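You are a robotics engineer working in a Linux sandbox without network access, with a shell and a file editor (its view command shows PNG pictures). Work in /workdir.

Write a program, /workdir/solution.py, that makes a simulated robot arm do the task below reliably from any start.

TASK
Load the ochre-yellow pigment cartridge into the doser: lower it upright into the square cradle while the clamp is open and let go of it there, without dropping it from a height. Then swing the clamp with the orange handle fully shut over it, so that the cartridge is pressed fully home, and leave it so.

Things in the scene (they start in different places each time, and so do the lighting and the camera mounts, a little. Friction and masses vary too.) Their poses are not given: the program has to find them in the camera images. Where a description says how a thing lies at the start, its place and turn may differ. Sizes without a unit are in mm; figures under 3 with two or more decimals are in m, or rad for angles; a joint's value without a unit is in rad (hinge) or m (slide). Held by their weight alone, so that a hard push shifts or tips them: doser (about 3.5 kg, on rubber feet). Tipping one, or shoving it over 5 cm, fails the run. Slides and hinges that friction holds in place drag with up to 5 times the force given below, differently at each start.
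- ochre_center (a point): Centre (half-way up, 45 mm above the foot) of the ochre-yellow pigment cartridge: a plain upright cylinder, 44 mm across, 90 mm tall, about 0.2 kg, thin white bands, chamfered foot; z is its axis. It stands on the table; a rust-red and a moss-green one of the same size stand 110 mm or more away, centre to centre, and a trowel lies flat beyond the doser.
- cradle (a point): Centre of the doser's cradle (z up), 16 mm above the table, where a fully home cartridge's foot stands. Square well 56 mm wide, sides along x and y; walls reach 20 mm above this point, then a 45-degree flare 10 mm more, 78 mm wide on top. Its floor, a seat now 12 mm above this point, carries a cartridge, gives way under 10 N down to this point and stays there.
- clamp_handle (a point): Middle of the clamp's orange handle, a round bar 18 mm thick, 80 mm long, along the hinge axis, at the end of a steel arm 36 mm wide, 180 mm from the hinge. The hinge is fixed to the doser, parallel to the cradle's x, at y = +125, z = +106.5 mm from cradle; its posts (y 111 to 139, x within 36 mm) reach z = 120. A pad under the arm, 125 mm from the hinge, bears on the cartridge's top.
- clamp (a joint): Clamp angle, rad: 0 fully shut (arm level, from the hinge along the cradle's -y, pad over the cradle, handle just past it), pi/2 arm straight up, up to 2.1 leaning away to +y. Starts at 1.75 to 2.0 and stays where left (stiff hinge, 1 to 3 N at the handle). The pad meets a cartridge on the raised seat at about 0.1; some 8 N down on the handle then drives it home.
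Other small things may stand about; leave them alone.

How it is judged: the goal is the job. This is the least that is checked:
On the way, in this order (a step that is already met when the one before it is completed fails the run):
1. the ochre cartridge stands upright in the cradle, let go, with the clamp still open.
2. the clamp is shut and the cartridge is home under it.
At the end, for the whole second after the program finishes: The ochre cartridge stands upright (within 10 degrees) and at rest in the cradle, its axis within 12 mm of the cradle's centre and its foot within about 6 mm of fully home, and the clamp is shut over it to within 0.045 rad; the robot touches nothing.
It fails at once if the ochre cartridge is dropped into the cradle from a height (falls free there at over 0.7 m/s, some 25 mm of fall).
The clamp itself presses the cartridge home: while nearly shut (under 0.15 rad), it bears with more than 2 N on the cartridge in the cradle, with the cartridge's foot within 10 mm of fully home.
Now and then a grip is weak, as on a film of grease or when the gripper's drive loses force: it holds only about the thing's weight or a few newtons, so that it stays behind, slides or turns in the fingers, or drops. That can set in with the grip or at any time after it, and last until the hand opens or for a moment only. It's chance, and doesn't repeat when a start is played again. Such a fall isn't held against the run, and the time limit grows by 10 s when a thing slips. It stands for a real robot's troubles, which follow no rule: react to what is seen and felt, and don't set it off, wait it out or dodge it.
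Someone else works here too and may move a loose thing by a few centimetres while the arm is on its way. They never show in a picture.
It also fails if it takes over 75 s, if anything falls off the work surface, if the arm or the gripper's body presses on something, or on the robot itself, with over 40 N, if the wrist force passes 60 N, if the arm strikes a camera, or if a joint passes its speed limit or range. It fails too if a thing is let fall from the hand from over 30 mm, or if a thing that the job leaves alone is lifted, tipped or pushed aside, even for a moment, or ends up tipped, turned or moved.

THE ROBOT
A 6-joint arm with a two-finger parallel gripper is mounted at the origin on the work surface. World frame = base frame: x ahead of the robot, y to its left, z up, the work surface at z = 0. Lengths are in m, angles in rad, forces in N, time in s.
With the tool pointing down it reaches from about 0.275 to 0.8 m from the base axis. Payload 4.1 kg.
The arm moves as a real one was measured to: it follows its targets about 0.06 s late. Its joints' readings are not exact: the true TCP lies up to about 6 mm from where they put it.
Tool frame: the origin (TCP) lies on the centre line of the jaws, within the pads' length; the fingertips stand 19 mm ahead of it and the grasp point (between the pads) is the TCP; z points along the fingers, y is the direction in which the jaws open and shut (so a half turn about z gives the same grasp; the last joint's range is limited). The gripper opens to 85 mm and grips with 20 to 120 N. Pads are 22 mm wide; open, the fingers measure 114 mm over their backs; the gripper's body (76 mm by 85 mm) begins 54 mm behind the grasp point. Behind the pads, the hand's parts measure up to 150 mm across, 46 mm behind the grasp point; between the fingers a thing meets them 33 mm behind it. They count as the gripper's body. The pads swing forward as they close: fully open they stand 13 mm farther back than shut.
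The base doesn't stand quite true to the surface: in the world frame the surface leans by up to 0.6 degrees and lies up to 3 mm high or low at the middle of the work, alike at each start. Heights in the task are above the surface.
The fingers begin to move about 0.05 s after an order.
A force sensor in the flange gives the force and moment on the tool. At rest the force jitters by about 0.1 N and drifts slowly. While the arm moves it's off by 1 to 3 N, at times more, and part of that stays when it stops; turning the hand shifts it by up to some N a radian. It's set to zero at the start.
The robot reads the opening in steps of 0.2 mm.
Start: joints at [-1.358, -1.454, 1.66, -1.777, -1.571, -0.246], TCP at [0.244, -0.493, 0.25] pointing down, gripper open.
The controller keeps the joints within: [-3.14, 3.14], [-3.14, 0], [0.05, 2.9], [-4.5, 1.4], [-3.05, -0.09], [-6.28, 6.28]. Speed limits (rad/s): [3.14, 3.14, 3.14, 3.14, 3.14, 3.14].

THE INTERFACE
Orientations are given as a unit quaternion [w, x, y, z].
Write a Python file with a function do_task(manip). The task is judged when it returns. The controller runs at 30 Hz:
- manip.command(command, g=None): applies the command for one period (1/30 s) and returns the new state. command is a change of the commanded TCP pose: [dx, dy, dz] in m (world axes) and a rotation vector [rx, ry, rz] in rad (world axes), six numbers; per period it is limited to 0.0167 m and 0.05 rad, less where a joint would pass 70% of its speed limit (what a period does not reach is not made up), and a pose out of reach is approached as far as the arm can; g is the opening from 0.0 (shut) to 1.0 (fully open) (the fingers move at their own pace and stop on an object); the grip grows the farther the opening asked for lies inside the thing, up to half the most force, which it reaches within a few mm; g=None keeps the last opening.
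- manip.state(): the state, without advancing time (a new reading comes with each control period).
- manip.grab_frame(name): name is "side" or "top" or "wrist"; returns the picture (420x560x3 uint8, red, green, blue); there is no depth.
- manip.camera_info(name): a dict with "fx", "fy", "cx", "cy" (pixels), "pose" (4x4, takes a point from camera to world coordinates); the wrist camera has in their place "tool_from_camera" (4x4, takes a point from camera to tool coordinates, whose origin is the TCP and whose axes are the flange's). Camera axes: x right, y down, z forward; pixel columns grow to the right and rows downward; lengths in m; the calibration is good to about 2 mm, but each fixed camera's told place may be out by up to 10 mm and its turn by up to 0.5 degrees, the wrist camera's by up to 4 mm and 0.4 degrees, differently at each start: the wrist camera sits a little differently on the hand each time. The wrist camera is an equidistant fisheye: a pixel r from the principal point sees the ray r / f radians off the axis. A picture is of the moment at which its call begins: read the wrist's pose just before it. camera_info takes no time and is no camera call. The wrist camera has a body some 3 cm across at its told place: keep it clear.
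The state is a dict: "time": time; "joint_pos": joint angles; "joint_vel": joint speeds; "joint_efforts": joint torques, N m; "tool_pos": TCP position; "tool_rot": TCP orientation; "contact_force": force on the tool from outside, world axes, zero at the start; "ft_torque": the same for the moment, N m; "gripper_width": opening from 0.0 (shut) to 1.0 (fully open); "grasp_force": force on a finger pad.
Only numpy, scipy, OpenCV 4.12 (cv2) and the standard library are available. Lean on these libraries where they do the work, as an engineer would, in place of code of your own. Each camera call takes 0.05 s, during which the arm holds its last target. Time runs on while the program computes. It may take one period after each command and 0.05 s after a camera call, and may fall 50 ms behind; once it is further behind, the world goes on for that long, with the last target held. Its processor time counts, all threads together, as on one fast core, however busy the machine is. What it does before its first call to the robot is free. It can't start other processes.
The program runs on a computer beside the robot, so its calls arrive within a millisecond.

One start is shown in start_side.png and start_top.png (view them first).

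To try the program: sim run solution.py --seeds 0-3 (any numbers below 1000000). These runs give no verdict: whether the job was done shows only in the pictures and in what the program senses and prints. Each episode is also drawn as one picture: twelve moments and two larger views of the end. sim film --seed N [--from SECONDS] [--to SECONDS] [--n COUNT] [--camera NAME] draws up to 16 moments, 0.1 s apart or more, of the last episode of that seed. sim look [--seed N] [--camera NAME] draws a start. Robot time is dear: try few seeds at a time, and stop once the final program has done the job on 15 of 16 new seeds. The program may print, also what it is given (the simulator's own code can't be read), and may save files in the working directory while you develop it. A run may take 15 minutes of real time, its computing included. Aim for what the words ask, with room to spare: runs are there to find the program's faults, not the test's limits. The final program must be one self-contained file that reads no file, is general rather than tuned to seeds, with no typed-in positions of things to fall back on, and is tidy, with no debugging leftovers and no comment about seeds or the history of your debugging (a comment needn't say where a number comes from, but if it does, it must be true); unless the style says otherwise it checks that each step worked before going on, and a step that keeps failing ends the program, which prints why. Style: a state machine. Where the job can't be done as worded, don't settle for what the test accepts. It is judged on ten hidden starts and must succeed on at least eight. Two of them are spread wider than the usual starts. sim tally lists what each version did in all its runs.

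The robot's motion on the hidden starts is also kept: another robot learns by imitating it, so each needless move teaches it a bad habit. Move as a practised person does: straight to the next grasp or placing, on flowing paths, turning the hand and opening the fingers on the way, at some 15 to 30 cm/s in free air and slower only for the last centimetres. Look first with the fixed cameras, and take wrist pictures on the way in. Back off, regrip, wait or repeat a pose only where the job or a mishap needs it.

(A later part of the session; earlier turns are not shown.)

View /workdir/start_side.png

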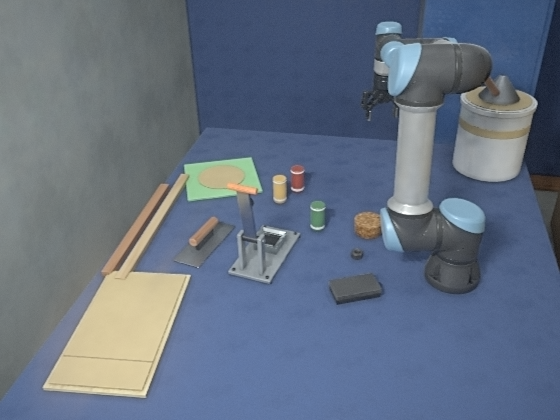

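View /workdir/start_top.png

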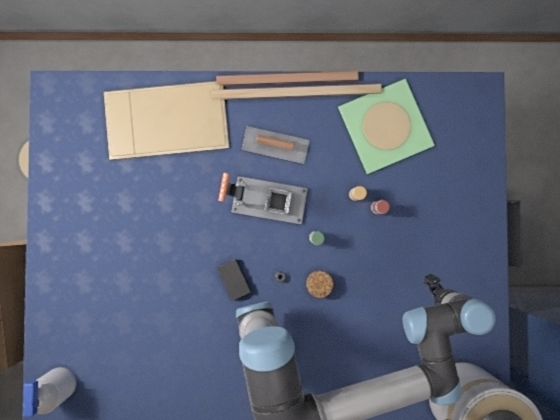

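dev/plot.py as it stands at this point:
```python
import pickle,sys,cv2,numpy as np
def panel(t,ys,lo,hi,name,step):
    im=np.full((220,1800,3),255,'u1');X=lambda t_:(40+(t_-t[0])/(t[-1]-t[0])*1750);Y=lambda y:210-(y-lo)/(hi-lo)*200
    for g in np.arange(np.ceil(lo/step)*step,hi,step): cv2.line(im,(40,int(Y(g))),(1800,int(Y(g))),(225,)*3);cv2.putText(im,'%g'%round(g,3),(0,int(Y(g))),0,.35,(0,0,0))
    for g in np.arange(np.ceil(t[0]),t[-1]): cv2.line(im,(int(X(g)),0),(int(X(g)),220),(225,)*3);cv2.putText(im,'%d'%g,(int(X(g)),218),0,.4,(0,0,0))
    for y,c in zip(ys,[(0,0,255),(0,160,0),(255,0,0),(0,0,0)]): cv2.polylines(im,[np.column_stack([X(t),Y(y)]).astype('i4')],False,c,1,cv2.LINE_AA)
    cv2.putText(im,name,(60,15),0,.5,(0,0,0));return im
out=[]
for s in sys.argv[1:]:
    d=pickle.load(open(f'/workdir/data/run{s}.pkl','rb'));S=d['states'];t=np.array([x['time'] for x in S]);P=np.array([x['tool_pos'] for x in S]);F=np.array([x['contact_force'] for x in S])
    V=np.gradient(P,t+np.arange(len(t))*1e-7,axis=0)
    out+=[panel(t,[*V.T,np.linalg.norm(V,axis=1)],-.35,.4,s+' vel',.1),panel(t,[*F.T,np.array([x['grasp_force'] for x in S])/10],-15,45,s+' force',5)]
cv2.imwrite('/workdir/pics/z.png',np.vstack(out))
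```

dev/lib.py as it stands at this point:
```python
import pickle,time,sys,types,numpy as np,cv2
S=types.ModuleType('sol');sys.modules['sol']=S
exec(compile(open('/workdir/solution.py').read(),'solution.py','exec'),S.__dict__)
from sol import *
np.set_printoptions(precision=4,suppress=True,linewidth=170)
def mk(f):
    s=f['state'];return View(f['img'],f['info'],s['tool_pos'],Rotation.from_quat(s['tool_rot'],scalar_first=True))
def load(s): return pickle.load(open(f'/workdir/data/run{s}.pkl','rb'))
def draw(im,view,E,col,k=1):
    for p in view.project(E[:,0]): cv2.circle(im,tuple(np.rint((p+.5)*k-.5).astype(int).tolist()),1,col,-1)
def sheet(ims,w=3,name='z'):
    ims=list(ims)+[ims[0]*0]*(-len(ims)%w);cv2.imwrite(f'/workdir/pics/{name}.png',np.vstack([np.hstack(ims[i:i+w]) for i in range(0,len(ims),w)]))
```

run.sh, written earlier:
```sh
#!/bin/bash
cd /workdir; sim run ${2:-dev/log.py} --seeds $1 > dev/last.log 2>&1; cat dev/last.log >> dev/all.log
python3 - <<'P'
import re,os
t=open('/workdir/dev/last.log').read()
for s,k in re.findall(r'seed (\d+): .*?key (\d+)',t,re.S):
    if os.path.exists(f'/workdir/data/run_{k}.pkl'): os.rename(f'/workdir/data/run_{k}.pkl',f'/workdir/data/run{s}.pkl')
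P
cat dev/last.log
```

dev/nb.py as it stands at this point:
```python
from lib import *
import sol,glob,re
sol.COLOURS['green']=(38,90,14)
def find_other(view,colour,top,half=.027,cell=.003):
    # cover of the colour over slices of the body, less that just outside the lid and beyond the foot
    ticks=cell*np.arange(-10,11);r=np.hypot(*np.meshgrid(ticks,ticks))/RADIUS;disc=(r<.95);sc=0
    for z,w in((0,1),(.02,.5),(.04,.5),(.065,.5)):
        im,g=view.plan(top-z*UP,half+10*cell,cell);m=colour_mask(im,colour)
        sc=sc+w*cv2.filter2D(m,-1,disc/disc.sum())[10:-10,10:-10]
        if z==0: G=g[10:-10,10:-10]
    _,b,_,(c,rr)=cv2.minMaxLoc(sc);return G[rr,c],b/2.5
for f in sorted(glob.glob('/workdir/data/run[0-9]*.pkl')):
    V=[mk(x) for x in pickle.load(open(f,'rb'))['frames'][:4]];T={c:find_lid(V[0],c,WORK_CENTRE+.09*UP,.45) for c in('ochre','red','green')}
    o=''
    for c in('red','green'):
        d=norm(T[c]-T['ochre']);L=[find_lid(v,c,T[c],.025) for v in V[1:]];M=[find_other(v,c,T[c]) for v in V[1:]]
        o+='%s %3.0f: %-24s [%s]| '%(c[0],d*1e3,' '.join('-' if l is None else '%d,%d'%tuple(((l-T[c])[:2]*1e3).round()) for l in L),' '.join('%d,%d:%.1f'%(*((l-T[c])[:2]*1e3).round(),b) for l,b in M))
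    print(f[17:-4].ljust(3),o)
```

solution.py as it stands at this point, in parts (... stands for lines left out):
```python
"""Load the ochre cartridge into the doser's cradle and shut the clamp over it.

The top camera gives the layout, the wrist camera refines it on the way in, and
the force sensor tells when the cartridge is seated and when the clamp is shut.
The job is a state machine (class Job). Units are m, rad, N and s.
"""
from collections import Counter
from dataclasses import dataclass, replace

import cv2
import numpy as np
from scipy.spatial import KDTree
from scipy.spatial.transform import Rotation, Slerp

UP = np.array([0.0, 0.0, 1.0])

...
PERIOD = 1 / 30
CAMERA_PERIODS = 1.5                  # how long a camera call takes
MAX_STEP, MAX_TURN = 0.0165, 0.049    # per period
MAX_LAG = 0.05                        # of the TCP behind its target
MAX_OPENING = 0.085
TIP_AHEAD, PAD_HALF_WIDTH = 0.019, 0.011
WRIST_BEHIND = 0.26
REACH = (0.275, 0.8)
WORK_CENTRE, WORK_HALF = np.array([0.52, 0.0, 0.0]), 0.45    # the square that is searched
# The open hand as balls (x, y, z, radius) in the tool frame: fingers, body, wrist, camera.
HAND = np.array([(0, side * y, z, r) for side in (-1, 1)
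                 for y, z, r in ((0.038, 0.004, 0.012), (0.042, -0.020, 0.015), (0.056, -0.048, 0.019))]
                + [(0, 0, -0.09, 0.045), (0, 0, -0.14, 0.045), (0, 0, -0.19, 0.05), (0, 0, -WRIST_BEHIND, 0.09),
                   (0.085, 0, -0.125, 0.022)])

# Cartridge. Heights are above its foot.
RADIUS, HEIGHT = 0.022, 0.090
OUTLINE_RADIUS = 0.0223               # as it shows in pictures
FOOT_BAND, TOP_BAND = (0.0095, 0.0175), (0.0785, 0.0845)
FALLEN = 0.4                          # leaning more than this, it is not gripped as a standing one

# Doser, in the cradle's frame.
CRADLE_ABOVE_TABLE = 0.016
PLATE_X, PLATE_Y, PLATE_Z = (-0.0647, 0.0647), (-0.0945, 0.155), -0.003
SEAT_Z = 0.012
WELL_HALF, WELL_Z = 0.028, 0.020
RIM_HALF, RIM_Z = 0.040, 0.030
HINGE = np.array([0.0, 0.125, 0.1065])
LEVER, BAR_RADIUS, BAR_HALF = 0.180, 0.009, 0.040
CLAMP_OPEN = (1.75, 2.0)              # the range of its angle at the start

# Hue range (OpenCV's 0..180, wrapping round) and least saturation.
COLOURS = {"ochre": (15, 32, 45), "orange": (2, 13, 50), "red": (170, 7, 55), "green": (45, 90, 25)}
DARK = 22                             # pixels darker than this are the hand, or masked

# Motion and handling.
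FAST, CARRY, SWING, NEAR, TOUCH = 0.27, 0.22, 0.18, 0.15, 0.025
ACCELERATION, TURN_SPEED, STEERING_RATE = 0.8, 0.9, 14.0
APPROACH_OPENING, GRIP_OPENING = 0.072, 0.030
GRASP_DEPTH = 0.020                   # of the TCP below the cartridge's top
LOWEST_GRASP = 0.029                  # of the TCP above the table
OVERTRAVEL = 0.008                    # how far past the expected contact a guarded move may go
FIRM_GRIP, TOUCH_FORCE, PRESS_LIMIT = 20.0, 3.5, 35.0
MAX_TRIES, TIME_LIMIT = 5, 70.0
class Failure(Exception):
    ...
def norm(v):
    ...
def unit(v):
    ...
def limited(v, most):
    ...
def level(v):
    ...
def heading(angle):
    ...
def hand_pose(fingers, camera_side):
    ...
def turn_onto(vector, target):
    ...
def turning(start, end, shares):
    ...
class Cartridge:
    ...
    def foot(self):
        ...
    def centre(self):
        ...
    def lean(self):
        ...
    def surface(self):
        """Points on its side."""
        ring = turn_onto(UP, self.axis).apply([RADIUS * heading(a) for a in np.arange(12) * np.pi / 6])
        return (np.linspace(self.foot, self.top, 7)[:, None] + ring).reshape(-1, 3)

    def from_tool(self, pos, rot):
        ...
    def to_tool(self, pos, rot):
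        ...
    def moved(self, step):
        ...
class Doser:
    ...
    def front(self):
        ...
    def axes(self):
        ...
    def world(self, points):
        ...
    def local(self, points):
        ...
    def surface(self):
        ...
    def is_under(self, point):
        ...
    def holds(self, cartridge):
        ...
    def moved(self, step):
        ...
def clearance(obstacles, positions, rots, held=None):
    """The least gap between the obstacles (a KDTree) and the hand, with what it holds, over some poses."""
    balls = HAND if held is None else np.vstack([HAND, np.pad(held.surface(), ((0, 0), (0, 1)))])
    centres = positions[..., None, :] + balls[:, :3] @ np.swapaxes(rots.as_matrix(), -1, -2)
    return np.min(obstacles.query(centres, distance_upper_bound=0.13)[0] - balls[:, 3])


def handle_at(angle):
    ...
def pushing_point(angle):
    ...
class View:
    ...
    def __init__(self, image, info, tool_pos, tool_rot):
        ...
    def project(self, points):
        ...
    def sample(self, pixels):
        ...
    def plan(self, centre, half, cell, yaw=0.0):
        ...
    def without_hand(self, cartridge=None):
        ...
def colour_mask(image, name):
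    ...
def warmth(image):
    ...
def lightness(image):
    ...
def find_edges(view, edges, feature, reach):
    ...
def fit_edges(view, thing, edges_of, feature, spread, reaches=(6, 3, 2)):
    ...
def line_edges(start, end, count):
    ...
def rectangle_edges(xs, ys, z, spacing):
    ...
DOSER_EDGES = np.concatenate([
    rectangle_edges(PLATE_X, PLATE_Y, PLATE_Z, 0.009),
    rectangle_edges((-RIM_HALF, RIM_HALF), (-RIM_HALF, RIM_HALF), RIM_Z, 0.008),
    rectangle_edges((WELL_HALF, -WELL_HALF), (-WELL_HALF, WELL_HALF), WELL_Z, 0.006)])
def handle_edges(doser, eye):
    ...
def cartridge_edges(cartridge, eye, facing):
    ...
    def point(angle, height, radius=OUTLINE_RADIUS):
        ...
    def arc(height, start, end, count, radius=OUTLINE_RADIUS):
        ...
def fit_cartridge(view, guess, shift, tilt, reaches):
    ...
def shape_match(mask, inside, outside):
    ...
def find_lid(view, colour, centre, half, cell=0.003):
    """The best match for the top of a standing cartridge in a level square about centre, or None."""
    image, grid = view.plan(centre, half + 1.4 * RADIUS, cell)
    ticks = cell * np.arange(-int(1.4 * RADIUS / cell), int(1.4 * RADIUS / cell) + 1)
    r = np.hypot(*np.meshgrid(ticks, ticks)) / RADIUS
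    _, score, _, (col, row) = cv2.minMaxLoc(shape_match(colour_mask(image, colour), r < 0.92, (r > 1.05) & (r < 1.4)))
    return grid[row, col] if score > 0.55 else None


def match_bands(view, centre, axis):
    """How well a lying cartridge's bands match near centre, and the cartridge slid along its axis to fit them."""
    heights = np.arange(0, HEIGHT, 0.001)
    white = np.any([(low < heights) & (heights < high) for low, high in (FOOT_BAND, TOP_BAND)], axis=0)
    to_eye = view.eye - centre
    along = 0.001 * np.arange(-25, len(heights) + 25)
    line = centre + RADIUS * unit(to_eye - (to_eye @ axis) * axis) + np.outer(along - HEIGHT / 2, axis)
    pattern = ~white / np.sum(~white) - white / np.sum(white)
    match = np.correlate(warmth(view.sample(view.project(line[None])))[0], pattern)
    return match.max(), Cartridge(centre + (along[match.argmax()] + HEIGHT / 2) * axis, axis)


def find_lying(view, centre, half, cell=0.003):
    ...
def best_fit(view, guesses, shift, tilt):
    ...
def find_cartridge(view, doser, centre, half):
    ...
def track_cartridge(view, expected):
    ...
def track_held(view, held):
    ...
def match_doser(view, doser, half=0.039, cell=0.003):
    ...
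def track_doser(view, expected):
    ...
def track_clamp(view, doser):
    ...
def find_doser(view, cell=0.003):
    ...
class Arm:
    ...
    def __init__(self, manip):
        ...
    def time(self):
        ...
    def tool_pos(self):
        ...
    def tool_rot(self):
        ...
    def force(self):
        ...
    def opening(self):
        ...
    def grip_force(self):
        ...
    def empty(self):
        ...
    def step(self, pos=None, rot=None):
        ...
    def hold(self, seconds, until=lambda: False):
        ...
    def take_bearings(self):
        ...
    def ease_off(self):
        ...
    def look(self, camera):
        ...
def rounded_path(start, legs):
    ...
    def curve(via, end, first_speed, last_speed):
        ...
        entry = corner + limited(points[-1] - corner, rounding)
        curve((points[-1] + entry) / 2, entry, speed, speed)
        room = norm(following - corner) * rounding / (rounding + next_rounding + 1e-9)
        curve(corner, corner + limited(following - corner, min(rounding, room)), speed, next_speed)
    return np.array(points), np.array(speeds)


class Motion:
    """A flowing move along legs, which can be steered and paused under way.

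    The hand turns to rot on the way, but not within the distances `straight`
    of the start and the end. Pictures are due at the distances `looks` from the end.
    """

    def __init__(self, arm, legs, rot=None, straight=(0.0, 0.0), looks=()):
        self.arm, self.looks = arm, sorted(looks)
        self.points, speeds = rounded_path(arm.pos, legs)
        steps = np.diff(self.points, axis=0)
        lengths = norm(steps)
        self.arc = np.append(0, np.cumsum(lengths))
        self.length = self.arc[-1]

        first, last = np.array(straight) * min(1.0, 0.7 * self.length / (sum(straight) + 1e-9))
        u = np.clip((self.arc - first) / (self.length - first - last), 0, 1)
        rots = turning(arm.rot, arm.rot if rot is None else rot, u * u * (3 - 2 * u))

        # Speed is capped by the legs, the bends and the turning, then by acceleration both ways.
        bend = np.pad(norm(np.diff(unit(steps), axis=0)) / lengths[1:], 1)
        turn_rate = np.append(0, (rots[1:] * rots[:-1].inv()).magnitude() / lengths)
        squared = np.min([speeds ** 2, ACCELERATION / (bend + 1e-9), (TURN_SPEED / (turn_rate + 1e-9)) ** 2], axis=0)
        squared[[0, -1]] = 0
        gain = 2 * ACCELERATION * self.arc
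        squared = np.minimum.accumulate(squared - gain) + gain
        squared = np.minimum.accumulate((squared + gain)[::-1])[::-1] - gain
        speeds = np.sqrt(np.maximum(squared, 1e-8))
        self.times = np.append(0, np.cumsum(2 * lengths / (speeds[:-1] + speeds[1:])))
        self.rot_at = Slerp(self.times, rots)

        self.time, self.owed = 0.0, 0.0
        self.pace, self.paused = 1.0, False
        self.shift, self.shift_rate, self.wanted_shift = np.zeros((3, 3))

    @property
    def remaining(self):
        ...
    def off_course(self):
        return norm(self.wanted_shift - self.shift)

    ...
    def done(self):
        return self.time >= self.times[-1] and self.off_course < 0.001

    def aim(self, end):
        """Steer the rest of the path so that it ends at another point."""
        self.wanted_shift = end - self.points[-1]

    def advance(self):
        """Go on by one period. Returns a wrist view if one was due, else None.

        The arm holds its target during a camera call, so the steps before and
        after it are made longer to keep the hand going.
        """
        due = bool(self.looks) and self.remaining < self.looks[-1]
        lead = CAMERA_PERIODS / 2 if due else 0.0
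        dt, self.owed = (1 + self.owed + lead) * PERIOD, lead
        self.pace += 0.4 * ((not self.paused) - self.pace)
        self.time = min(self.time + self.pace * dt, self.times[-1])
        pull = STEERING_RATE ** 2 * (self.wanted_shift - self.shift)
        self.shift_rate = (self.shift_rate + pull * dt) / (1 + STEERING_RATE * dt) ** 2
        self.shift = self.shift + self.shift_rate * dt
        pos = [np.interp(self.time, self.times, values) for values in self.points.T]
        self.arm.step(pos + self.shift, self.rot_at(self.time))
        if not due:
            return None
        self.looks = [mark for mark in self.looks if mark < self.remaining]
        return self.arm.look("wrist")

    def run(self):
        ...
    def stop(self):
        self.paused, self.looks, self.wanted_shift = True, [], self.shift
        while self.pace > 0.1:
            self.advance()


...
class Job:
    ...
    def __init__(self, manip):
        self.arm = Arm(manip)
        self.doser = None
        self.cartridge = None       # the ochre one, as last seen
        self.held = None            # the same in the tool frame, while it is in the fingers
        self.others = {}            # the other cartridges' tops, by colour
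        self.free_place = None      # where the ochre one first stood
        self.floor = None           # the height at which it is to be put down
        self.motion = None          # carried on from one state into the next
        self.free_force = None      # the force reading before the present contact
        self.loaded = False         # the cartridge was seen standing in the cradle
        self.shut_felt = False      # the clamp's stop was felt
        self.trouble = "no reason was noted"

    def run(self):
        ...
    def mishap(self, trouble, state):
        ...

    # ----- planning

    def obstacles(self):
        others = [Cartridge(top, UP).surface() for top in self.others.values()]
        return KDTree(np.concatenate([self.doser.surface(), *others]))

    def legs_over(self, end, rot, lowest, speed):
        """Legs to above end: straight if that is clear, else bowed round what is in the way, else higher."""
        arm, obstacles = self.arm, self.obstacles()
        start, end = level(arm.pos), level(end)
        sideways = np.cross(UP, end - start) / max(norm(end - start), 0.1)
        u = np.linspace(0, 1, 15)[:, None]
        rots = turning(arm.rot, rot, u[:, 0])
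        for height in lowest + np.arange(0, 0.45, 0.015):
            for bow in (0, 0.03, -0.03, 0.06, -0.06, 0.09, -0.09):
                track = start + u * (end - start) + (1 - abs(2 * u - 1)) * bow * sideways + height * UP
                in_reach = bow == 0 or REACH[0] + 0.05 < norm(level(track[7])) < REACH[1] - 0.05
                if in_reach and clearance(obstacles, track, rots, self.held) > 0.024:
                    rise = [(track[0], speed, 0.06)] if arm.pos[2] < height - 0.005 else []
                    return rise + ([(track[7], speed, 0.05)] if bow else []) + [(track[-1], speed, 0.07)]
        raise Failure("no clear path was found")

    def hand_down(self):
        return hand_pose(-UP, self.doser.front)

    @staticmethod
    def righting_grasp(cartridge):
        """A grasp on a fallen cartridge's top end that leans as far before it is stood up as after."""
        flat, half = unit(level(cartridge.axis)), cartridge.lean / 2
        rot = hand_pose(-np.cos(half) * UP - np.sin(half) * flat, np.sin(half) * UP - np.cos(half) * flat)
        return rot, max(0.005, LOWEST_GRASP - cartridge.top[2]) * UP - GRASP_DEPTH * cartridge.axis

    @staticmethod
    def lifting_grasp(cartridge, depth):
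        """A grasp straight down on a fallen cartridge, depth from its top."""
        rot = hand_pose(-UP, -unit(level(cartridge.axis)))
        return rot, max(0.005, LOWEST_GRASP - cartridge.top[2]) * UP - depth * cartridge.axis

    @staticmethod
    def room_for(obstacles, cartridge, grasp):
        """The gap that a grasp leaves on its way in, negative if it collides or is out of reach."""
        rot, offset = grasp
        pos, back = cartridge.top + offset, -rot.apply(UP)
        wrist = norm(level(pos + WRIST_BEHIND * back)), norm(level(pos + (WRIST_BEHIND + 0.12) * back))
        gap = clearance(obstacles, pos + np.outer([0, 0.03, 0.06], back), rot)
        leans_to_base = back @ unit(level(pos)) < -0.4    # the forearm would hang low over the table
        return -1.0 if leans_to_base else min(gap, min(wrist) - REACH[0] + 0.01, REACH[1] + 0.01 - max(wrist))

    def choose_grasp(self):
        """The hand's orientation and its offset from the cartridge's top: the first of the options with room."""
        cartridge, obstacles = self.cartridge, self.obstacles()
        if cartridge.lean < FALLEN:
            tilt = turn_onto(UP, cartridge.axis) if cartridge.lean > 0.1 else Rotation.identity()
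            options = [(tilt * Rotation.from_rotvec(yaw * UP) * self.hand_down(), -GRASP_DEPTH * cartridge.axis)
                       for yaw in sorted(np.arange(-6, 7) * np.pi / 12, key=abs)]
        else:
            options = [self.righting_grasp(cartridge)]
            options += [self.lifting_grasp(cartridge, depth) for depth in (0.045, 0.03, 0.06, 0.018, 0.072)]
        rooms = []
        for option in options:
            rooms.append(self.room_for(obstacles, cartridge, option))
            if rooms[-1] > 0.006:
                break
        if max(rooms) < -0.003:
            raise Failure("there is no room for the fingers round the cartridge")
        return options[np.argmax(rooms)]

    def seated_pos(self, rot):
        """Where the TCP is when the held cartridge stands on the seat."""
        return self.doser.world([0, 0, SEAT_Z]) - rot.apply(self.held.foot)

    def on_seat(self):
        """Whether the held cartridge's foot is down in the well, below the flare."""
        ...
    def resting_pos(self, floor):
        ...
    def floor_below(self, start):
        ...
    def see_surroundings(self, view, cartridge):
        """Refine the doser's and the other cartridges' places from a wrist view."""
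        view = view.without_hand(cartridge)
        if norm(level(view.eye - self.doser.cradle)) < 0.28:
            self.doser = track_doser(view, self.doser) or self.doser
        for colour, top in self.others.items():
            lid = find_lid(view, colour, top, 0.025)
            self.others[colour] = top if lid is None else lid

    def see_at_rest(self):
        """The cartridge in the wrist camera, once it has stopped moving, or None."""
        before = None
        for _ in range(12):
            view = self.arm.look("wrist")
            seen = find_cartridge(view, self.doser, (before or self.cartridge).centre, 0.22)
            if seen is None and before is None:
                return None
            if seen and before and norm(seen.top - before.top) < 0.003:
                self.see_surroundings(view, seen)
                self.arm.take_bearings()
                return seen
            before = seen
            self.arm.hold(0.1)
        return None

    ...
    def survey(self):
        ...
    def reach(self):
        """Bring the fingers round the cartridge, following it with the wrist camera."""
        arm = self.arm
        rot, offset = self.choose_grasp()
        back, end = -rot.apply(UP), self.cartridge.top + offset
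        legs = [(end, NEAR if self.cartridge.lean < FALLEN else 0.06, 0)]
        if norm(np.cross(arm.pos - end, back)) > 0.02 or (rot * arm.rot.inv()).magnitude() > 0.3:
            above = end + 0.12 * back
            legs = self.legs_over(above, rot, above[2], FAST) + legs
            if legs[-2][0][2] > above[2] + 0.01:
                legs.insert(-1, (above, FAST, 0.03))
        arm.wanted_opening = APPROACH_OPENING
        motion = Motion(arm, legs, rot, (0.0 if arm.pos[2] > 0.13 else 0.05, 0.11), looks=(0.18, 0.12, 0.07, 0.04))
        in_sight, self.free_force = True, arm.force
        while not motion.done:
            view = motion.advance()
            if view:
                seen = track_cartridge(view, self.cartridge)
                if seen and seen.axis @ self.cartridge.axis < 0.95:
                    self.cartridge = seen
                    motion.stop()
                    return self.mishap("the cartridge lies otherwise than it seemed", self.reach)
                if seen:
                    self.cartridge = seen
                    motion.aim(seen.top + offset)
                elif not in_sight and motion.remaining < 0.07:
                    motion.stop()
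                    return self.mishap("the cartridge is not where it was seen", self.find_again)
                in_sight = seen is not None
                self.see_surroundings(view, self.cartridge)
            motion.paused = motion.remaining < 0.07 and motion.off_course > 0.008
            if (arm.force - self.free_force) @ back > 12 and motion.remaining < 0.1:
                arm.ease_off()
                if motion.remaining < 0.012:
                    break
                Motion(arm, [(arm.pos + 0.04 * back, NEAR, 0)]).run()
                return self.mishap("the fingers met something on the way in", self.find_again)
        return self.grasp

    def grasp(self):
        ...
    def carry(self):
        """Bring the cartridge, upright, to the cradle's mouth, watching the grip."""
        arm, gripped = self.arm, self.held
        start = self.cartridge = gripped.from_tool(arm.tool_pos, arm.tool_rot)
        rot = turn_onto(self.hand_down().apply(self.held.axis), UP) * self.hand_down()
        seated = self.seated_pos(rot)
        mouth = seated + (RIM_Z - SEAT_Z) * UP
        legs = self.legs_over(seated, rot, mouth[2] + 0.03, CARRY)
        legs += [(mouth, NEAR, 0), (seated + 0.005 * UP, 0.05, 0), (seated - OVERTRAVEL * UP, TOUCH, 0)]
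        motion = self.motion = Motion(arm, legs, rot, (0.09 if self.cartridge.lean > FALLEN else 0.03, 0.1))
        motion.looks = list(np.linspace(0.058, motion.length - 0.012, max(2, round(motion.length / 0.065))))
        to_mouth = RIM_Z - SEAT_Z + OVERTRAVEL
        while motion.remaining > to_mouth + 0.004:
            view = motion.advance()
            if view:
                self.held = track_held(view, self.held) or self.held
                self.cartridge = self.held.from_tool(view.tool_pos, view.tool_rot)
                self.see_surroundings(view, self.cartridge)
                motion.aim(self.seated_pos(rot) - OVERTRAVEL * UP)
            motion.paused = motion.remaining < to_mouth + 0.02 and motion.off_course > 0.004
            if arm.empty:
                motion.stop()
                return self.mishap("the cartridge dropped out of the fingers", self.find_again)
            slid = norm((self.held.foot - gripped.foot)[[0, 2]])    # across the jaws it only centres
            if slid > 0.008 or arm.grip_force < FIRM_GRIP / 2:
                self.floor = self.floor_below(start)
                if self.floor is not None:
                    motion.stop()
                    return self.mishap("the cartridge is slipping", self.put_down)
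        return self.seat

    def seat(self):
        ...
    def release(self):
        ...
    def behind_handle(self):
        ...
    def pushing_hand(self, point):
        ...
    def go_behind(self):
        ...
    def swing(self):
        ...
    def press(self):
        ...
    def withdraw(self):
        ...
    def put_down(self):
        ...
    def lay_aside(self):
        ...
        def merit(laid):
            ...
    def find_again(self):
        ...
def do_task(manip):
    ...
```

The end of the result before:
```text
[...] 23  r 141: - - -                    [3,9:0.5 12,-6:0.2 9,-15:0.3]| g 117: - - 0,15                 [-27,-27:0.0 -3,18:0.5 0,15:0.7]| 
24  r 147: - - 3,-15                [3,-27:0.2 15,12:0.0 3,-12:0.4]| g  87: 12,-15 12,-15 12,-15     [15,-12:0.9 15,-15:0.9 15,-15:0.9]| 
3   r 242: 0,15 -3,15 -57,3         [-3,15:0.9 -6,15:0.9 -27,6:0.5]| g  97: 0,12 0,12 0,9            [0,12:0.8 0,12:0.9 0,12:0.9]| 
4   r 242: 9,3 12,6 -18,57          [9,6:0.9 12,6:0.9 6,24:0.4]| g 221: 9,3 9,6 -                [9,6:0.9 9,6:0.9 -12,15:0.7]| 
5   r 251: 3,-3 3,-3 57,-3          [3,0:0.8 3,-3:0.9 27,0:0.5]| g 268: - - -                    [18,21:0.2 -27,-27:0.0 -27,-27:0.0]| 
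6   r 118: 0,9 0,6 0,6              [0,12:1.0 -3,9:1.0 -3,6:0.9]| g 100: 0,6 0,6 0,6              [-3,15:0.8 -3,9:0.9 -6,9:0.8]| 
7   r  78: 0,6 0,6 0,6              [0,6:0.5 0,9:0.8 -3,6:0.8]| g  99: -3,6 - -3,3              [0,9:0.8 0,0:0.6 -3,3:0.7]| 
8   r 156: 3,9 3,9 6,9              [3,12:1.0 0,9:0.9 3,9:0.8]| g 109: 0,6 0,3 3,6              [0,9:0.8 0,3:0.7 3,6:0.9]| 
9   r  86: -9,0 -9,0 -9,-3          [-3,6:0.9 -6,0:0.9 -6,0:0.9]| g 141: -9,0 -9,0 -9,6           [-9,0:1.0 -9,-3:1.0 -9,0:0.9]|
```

```bash
cd /workdir; python3 - <<'E'
exec(open('/workdir/dev/ed.py').read())
rep('"green": (45, 90, 25)','"green": (38, 90, 14)')
between("    image, grid = view.plan(centre, half + 1.4 * RADIUS, cell)","def match_bands",'''    margin = int(1.4 * RADIUS / cell)
    image, grid = view.plan(centre, half + margin * cell, cell)
    r = np.hypot(*np.meshgrid(*[cell * np.arange(-margin, margin + 1)] * 2)) / RADIUS
    match = shape_match(colour_mask(image, colour), r < 0.92, (r > 1.05) & (r < 1.4))
    _, score, _, (col, row) = cv2.minMaxLoc(match[margin:-margin, margin:-margin])
    lid = grid[row + margin, col + margin]
    return lid if score > 0.55 and abs(lid - centre).max() < half - cell else None


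''')
between("HAND = np.array(","\n# Cartridge.",'''HAND = np.array([(x, side * y, z, r) for side in (-1, 1) for x in (-0.006, 0.006) for y, z, r in
                 ((0.043, 0.006, 0.009), (0.043, -0.008, 0.009), (0.046, -0.024, 0.012), (0.056, -0.048, 0.019))]
                + [(0, 0, -0.09, 0.045), (0, 0, -0.14, 0.045), (0, 0, -0.19, 0.05), (0, 0, -WRIST_BEHIND, 0.09),
                   (0.085, 0, -0.125, 0.022)])
''')
rep('''        """Points on its side."""''','''        """Points on its side and along its axis."""''')
rep("apply([RADIUS * heading(a) for a in np.arange(12) * np.pi / 6])","apply([0 * UP] + [RADIUS * heading(a) for a in np.arange(12) * np.pi / 6])")
rep('''    """The least gap between the obstacles (a KDTree) and the hand, with what it holds, over some poses."""''','''    """For each pose, the gap between the obstacles (a KDTree) and the hand with what it holds."""''')
rep("np.min(obstacles.query(centres, distance_upper_bound=0.13)[0] - balls[:, 3])","np.min(obstacles.query(centres, distance_upper_bound=0.13)[0] - balls[:, 3], axis=-1)")
rep("np.outer([0, 0.03, 0.06], back), rot)","np.outer([0, 0.015, 0.03, 0.06], back), rot).min()")
between("    def legs_over(","    def hand_down",'''    def legs_over(self, end, rot, lowest, speed):
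        """Legs to above end: straight if that is clear, else bowed round what is in the way, else higher.

        From a tight spot, the gap that is asked for grows with the distance covered.
        """
        arm, obstacles = self.arm, self.obstacles()
        start, end = level(arm.pos), level(end)
        sideways = np.cross(UP, end - start) / max(norm(end - start), 0.1)
        first_gap = clearance(obstacles, arm.pos, arm.rot, self.held)
        rots = turning(arm.rot, rot, np.linspace(0, 1, 21))
        bows = [bow for bow in (0.03, -0.03, 0.06, -0.06, 0.09, -0.09)
                if REACH[0] + 0.05 < norm((start + end) / 2 + bow * sideways) < REACH[1] - 0.05]
        roundings = (0.06,) if first_gap > 0.03 else (0.06, 0.02)
        for height, bow, rounding in product(lowest + np.arange(0, 0.45, 0.022), [0] + bows, roundings):
            legs = [(start + height * UP, speed, rounding)] if arm.pos[2] < height - 0.005 else []
            legs += [((start + end) / 2 + bow * sideways + height * UP, speed, 0.05)] if bow else []
            legs += [(end + height * UP, speed, 0.07)]
            path = rounded_path(arm.pos, legs)[0]
            covered = np.append(0, np.cumsum(norm(level(np.diff(path, axis=0)))))
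            checks = np.interp(np.linspace(0, 1, 21) ** 1.5, [0, 1], [0.003, max(covered[-1], 0.003)])
            points = path[np.searchsorted(covered, checks).clip(max=len(path) - 1)]
            shares = np.rint(20 * checks / checks[-1]).astype(int)
            wanted = np.minimum(first_gap - 0.004 + 0.2 * checks, 0.024)
            if np.all(clearance(obstacles, points, rots[shares], self.held) > wanted):
                return legs
        raise Failure("no clear path was found")

''')
rep("from dataclasses import dataclass, replace\n","from dataclasses import dataclass, replace\nfrom itertools import product\n")
between("    def choose_grasp(","    def seated_pos",'''    def choose_grasp(self, hand):
        """The hand's orientation and its offset from the cartridge's top: the first of the options with room.

        For a standing cartridge these are the given orientation, turned more and more about the vertical.
        """
        cartridge, obstacles = self.cartridge, self.obstacles()
        if cartridge.lean < FALLEN:
            enough = 0.015
            options = [(Rotation.from_rotvec(yaw * UP) * hand, -GRASP_DEPTH * cartridge.axis)
                       for yaw in sorted(np.arange(-8, 9) * np.pi / 16, key=abs)]
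            if cartridge.lean > 0.1:
                options = [(turn_onto(-rot.apply(UP), cartridge.axis) * rot, offset) for rot, offset in options]
        else:
            enough = 0.006
            options = [self.righting_grasp(cartridge)]
            options += [self.lifting_grasp(cartridge, depth) for depth in (0.045, 0.03, 0.06, 0.018, 0.072)]
        rooms = []
        for option in options:
            rooms.append(self.room_for(obstacles, cartridge, option))
            if rooms[-1] > enough:
                break
        if max(rooms) < -0.002:
            raise Failure("there is no room for the fingers round the cartridge")
        return options[np.argmax(rooms)]

''')
rep("rot, offset = self.choose_grasp()","rot, offset = self.choose_grasp(self.hand_down())")
rep('''                self.see_surroundings(view, self.cartridge)
            motion.paused = motion.remaining < 0.07''','''                self.see_surroundings(view, self.cartridge)
                if self.cartridge.lean < 0.1 and self.room_for(self.obstacles(), self.cartridge, (rot, offset)) < 0.008:
                    rot = self.choose_grasp(rot)[0]
                    motion.twist_to(rot)
            motion.paused = motion.remaining < 0.07''')
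between("        view = view.without_hand(cartridge)\n","    def see_at_rest",'''        if norm(level(view.eye - self.doser.cradle)) < 0.28:
            self.doser = track_doser(view.without_hand(cartridge), self.doser) or self.doser
        for colour, top in self.others.items():
            lid = find_lid(view, colour, top, 0.012 if self.others_seen else 0.033)
            if lid is not None:
                # The first sighting shows the top camera's error, which is the same for both.
                for moved in [colour] if self.others_seen else self.others:
                    self.others[moved] = self.others[moved] + lid - top
                self.others_seen = True

''')
rep("        self.free_place = None  ","        self.others_seen = False    # the wrist camera has seen one of them\n        self.free_place = None  ")
# steering with a twist
rep("        self.shift, self.shift_rate, self.wanted_shift = np.zeros((3, 3))\n","        self.shift, self.shift_rate, self.wanted_shift = np.zeros((3, 3))\n        self.twist = self.twist_rate = self.wanted_twist = 0.0\n")
rep("        return norm(self.wanted_shift - self.shift)\n",'''        """How far the fingertips still have to be steered."""
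        return norm(self.wanted_shift - self.shift) + MAX_OPENING / 2 * abs(self.wanted_twist - self.twist)
''')
rep('''    def advance(self):''','''    def twist_to(self, rot):
        """Turn the hand about the vertical as well, so that it ends in another orientation."""
        self.wanted_twist = (rot * self.rot_at(self.times[-1]).inv()).as_rotvec()[2]

    def advance(self):''')
between("        pull = STEERING_RATE","        pos = [np.interp",'''        self.shift_rate = limited(steered(self.shift_rate, self.wanted_shift - self.shift, dt), STEERING_SPEED)
        self.twist_rate = np.clip(steered(self.twist_rate, self.wanted_twist - self.twist, dt), -TURN_SPEED, TURN_SPEED)
        self.shift, self.twist = self.shift + self.shift_rate * dt, self.twist + self.twist_rate * dt
''')
rep("self.arm.step(pos + self.shift, self.rot_at(self.time))","self.arm.step(pos + self.shift, Rotation.from_rotvec(self.twist * UP) * self.rot_at(self.time))")
rep("self.paused, self.looks, self.wanted_shift = True, [], self.shift","self.paused, self.looks = True, []\n        self.wanted_shift, self.wanted_twist = self.shift, self.twist")
rep('''class Motion:''','''def steered(rate, error, dt):
    """The next rate of a critically damped approach to a target that is error away."""
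    return (rate + STEERING_RATE ** 2 * error * dt) / (1 + STEERING_RATE * dt) ** 2


class Motion:''')
rep("ACCELERATION, TURN_SPEED, STEERING_RATE = 0.8, 0.9, 14.0","ACCELERATION, TURN_SPEED = 0.8, 1.1\nSTEERING_RATE, STEERING_SPEED = 14.0, 0.11")
save()
E
awk 'length>120{print FILENAME": "FNR": "length}' solution.py
cat > dev/sum.sh <<'E'
grep -v -e track_ -e key -e drawn -e printed /workdir/dev/last.log | grep -v -E '^ +[0-9.]+ (survey|reach|grasp|carry|seat|go_behind|swing|press) $' | sed 's/peaks (forces.*limit)://'
E
for s in 102 13 107; do dev/run.sh $s-$s >/dev/null; bash dev/sum.sh; done; python3 dev/plot.py 102 13 107
cd dev; python3 - <<'E'
from lib import *
ims=[]
for k in (102,13,107):
    V=[mk(f) for f in load(k)['frames']];ims+=[V[i].image[...,::-1] for i in(4,5,6)]
sheet(ims,3,'z2')
E
```

View /workdir/pics/z.png

View /workdir/pics/z2.png

```text
seed 102: ran (12.57 s, 0.07 s of it while the program computed)
   {'wrist_N': 32.81, 'joint_speed': 0.49}; upsets: ['ochre was moved 26 mm at 1.3 s']
     5.64 release dz [-0.0001  0.0001  0.0014] F [-1.2 -1.8  9.1]
     10.69 withdraw dz -0.0003 felt True give [ 0.0002  0.0015 -0.0003]
    Done: the cartridge is home and the clamp is shut.
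1 run
seed 13: ran (12.82 s, 0.07 s of it while the program computed)
   {'wrist_N': 19.68, 'joint_speed': 0.43}; upsets: ['ochre was moved 32 mm at 1.1 s']
     5.58 release dz [-0.      0.0001  0.0033] F [-1.8 -2.4  8.3]
     10.93 withdraw dz -0.0025 felt True give [-0. -0.  0.]
    Done: the cartridge is home and the clamp is shut.
1 run
seed 107: ran (12.22 s, 0.07 s of it while the program computed)
   {'wrist_N': 24.1, 'joint_speed': 0.31}
     5.08 release dz [-0.      0.0001  0.0006] F [-1.7  0.4 10.5]
     10.33 withdraw dz -0.0023 felt True give [ 0. -0.  0.]
    Done: the cartridge is home and the clamp is shut.
1 run
```

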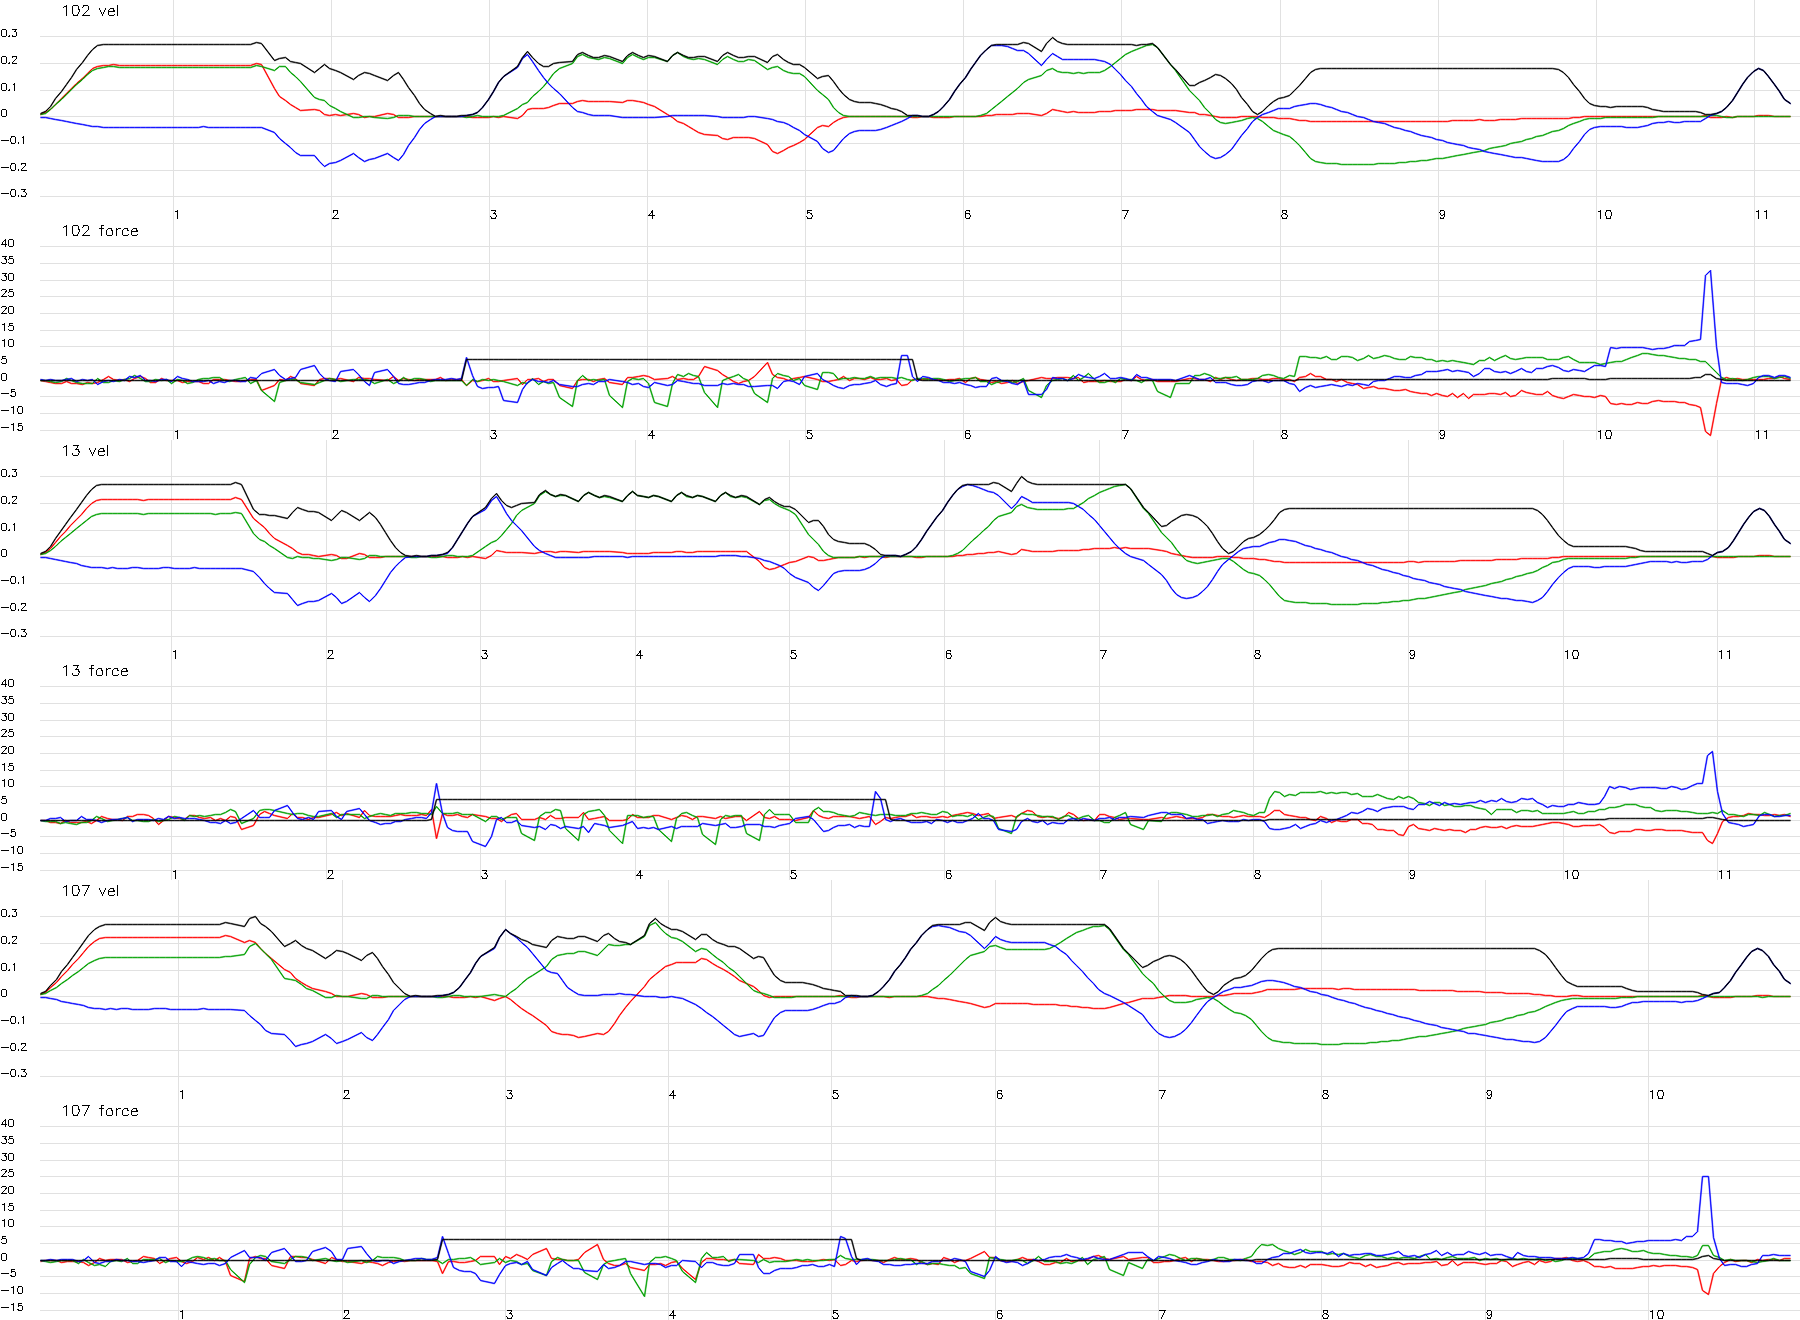

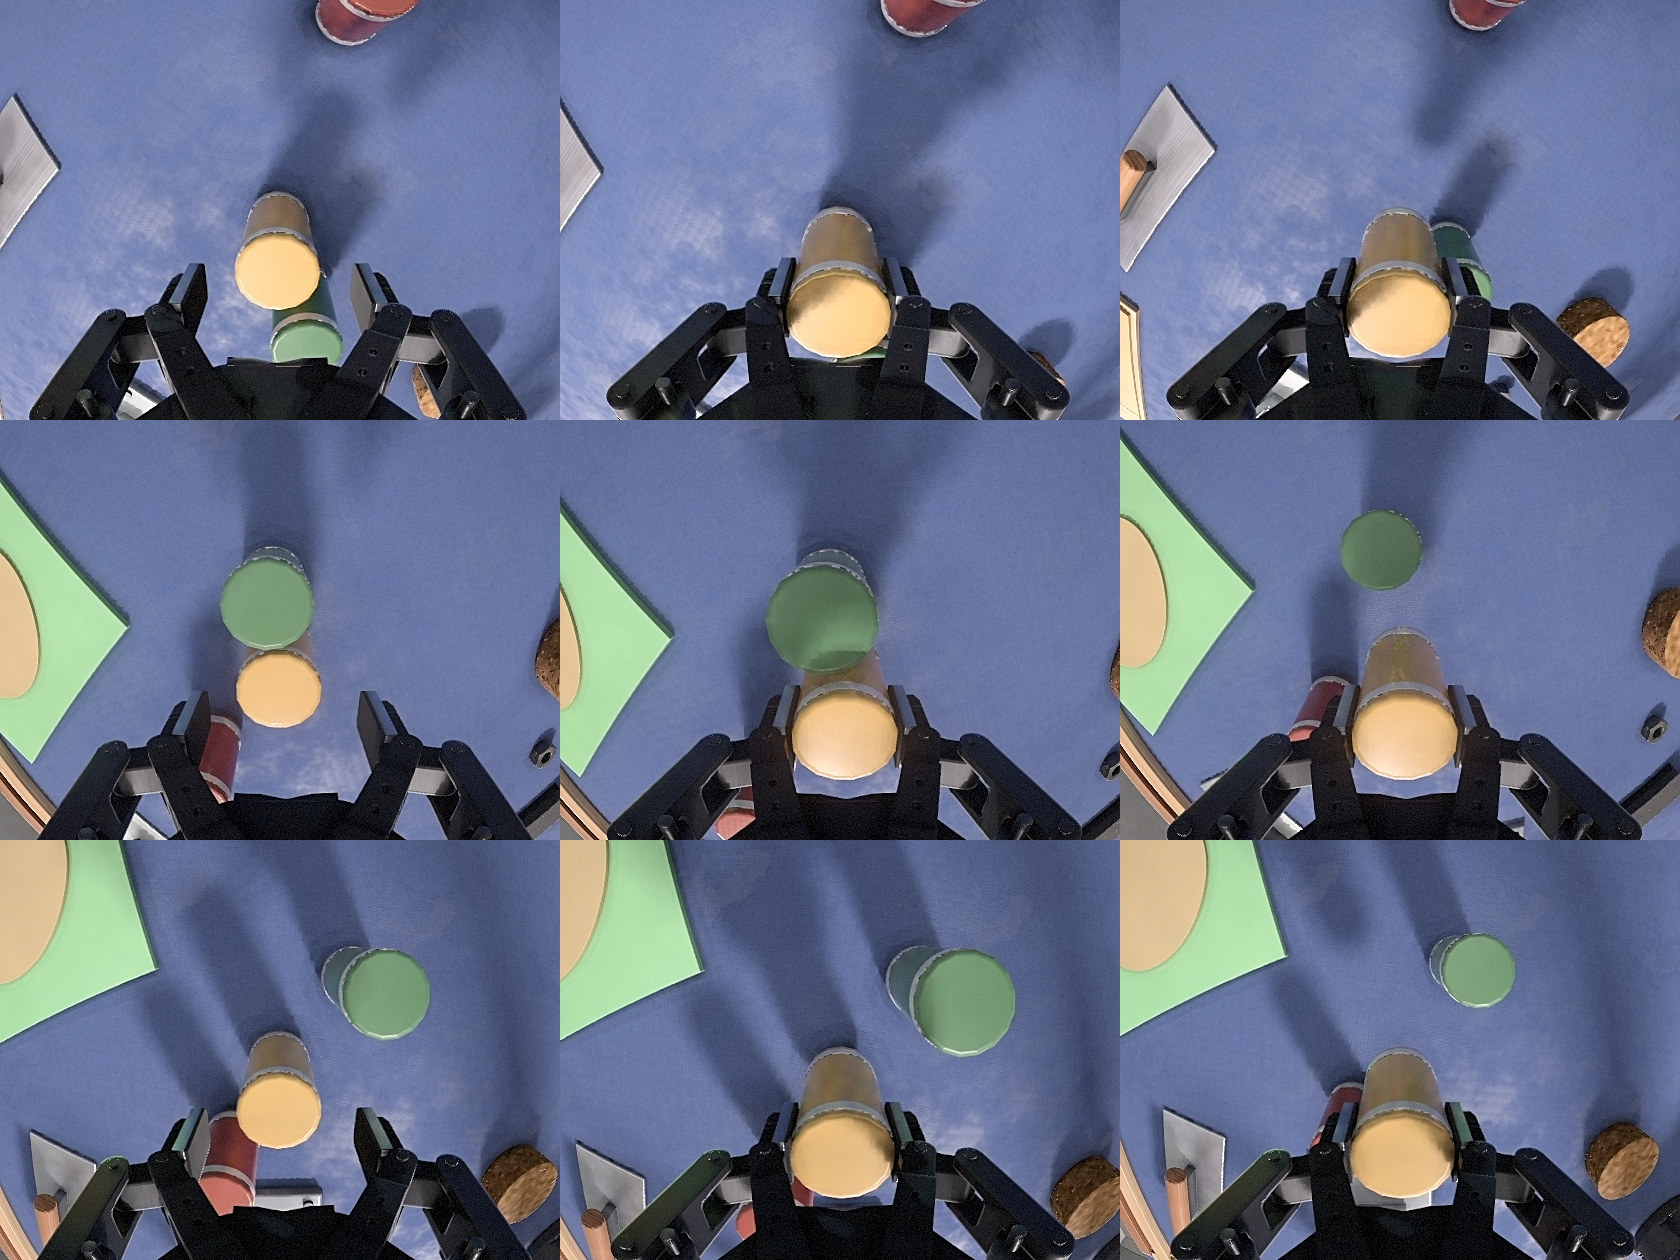

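```bash
cd /workdir; python3 - <<'E'
exec(open('/workdir/dev/ed.py').read())
rep("first_gap - 0.004 + 0.2 * checks","first_gap - 0.005 + 0.45 * checks")
between('''        """Refine the doser's and the other''',"    def see_at_rest",'''        """Refine the doser's and the other cartridges' places from a wrist view."""
        if norm(level(view.eye - self.doser.cradle)) < 0.28:
            doser = track_doser(view.without_hand(cartridge), self.doser)
            if doser:
                self.align(doser.cradle - self.doser.cradle)
                self.doser = doser
        for colour in self.others:
            lid = find_lid(view, colour, self.others[colour], 0.018 if self.aligned else 0.033)
            if lid is not None:
                self.align(lid - self.others[colour])
                self.others[colour] = lid

    def align(self, error):
        """The wrist camera's first sighting of a fixed thing shows the top camera's error for all of them."""
        if not self.aligned:
            self.aligned, error = True, level(error)
            self.doser = replace(self.doser, cradle=self.doser.cradle + error)
            self.others = {colour: top + error for colour, top in self.others.items()}

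''')
rep("        self.others_seen = False    # the wrist camera has seen one of them\n","        self.aligned = False        # the top camera's error has been taken out\n")
save()
E
cd dev; python3 - <<'E'
from lib import *
import glob
o=[]
for f in sorted(glob.glob('/workdir/data/run[0-9]*.pkl')):
    d=pickle.load(open(f,'rb'));D=find_doser(mk(d['frames'][0]));S_=[s for s in d['states'] if s['gripper_width']<.05 and s['time']>5]
    z=np.array([s['tool_pos'][2] for s in S_]);
    if len(z)<80 or z.max()<.33: continue
    S_=S_[z.argmax():];P=np.array([D.local(s['tool_pos']) for s in S_]);F=np.array([s['contact_force'] for s in S_])@D.axes.T
    i=P[:,1].argmax()+4;F=F-np.median(F[i-4:i+2],0);F=cv2.blur(F,(1,5));P,F=P[i:],F[i:]
    M=F[:,1]*(P[:,2]-.003)-F[:,2]*(P[:,1]-.011+.082);r=unit(P-HINGE-[0,.011,.019]);Ft=F[:,1]*r[:,2]-F[:,2]*r[:,1]
    o.append((f[17:-4],round(np.median(Ft[10:50]),1),round(M.max(),2)))
print([(a,float(b),float(c)) for a,b,c in o])
E
```

```text
[('0', 5.2, 1.61), ('1', 4.6, 1.05), ('10', 3.7, 1.01), ('100', 1.6, 0.78), ('101', 1.9, 0.5), ('102', 5.6, 2.19), ('103', 4.6, 1.1), ('104', 5.3, 1.61), ('105', 2.4, 0.97), ('106', 2.7, 1.38), ('107', 1.0, 0.87), ('11', 5.8, 1.8), ('12', 2.9, 1.49), ('13', 5.7, 2.61), ('14', 5.6, 1.75), ('15', 5.5, 2.12), ('16', 3.3, 0.96), ('17', 5.6, 2.68), ('18', 3.7, 1.31), ('19', 2.7, 0.99), ('2', 2.3, 0.83), ('20', 5.6, 2.3), ('21', 5.1, 2.01), ('22', 2.4, 1.13), ('23', 3.3, 1.31), ('24', 4.7, 2.49), ('3', 5.2, 1.99), ('4', 4.9, 1.7), ('5', 4.5, 1.53), ('6', 3.6, 1.23), ('7', 2.8, 0.86), ('8', 1.2, 0.32), ('9', 5.3, 1.89)]
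```

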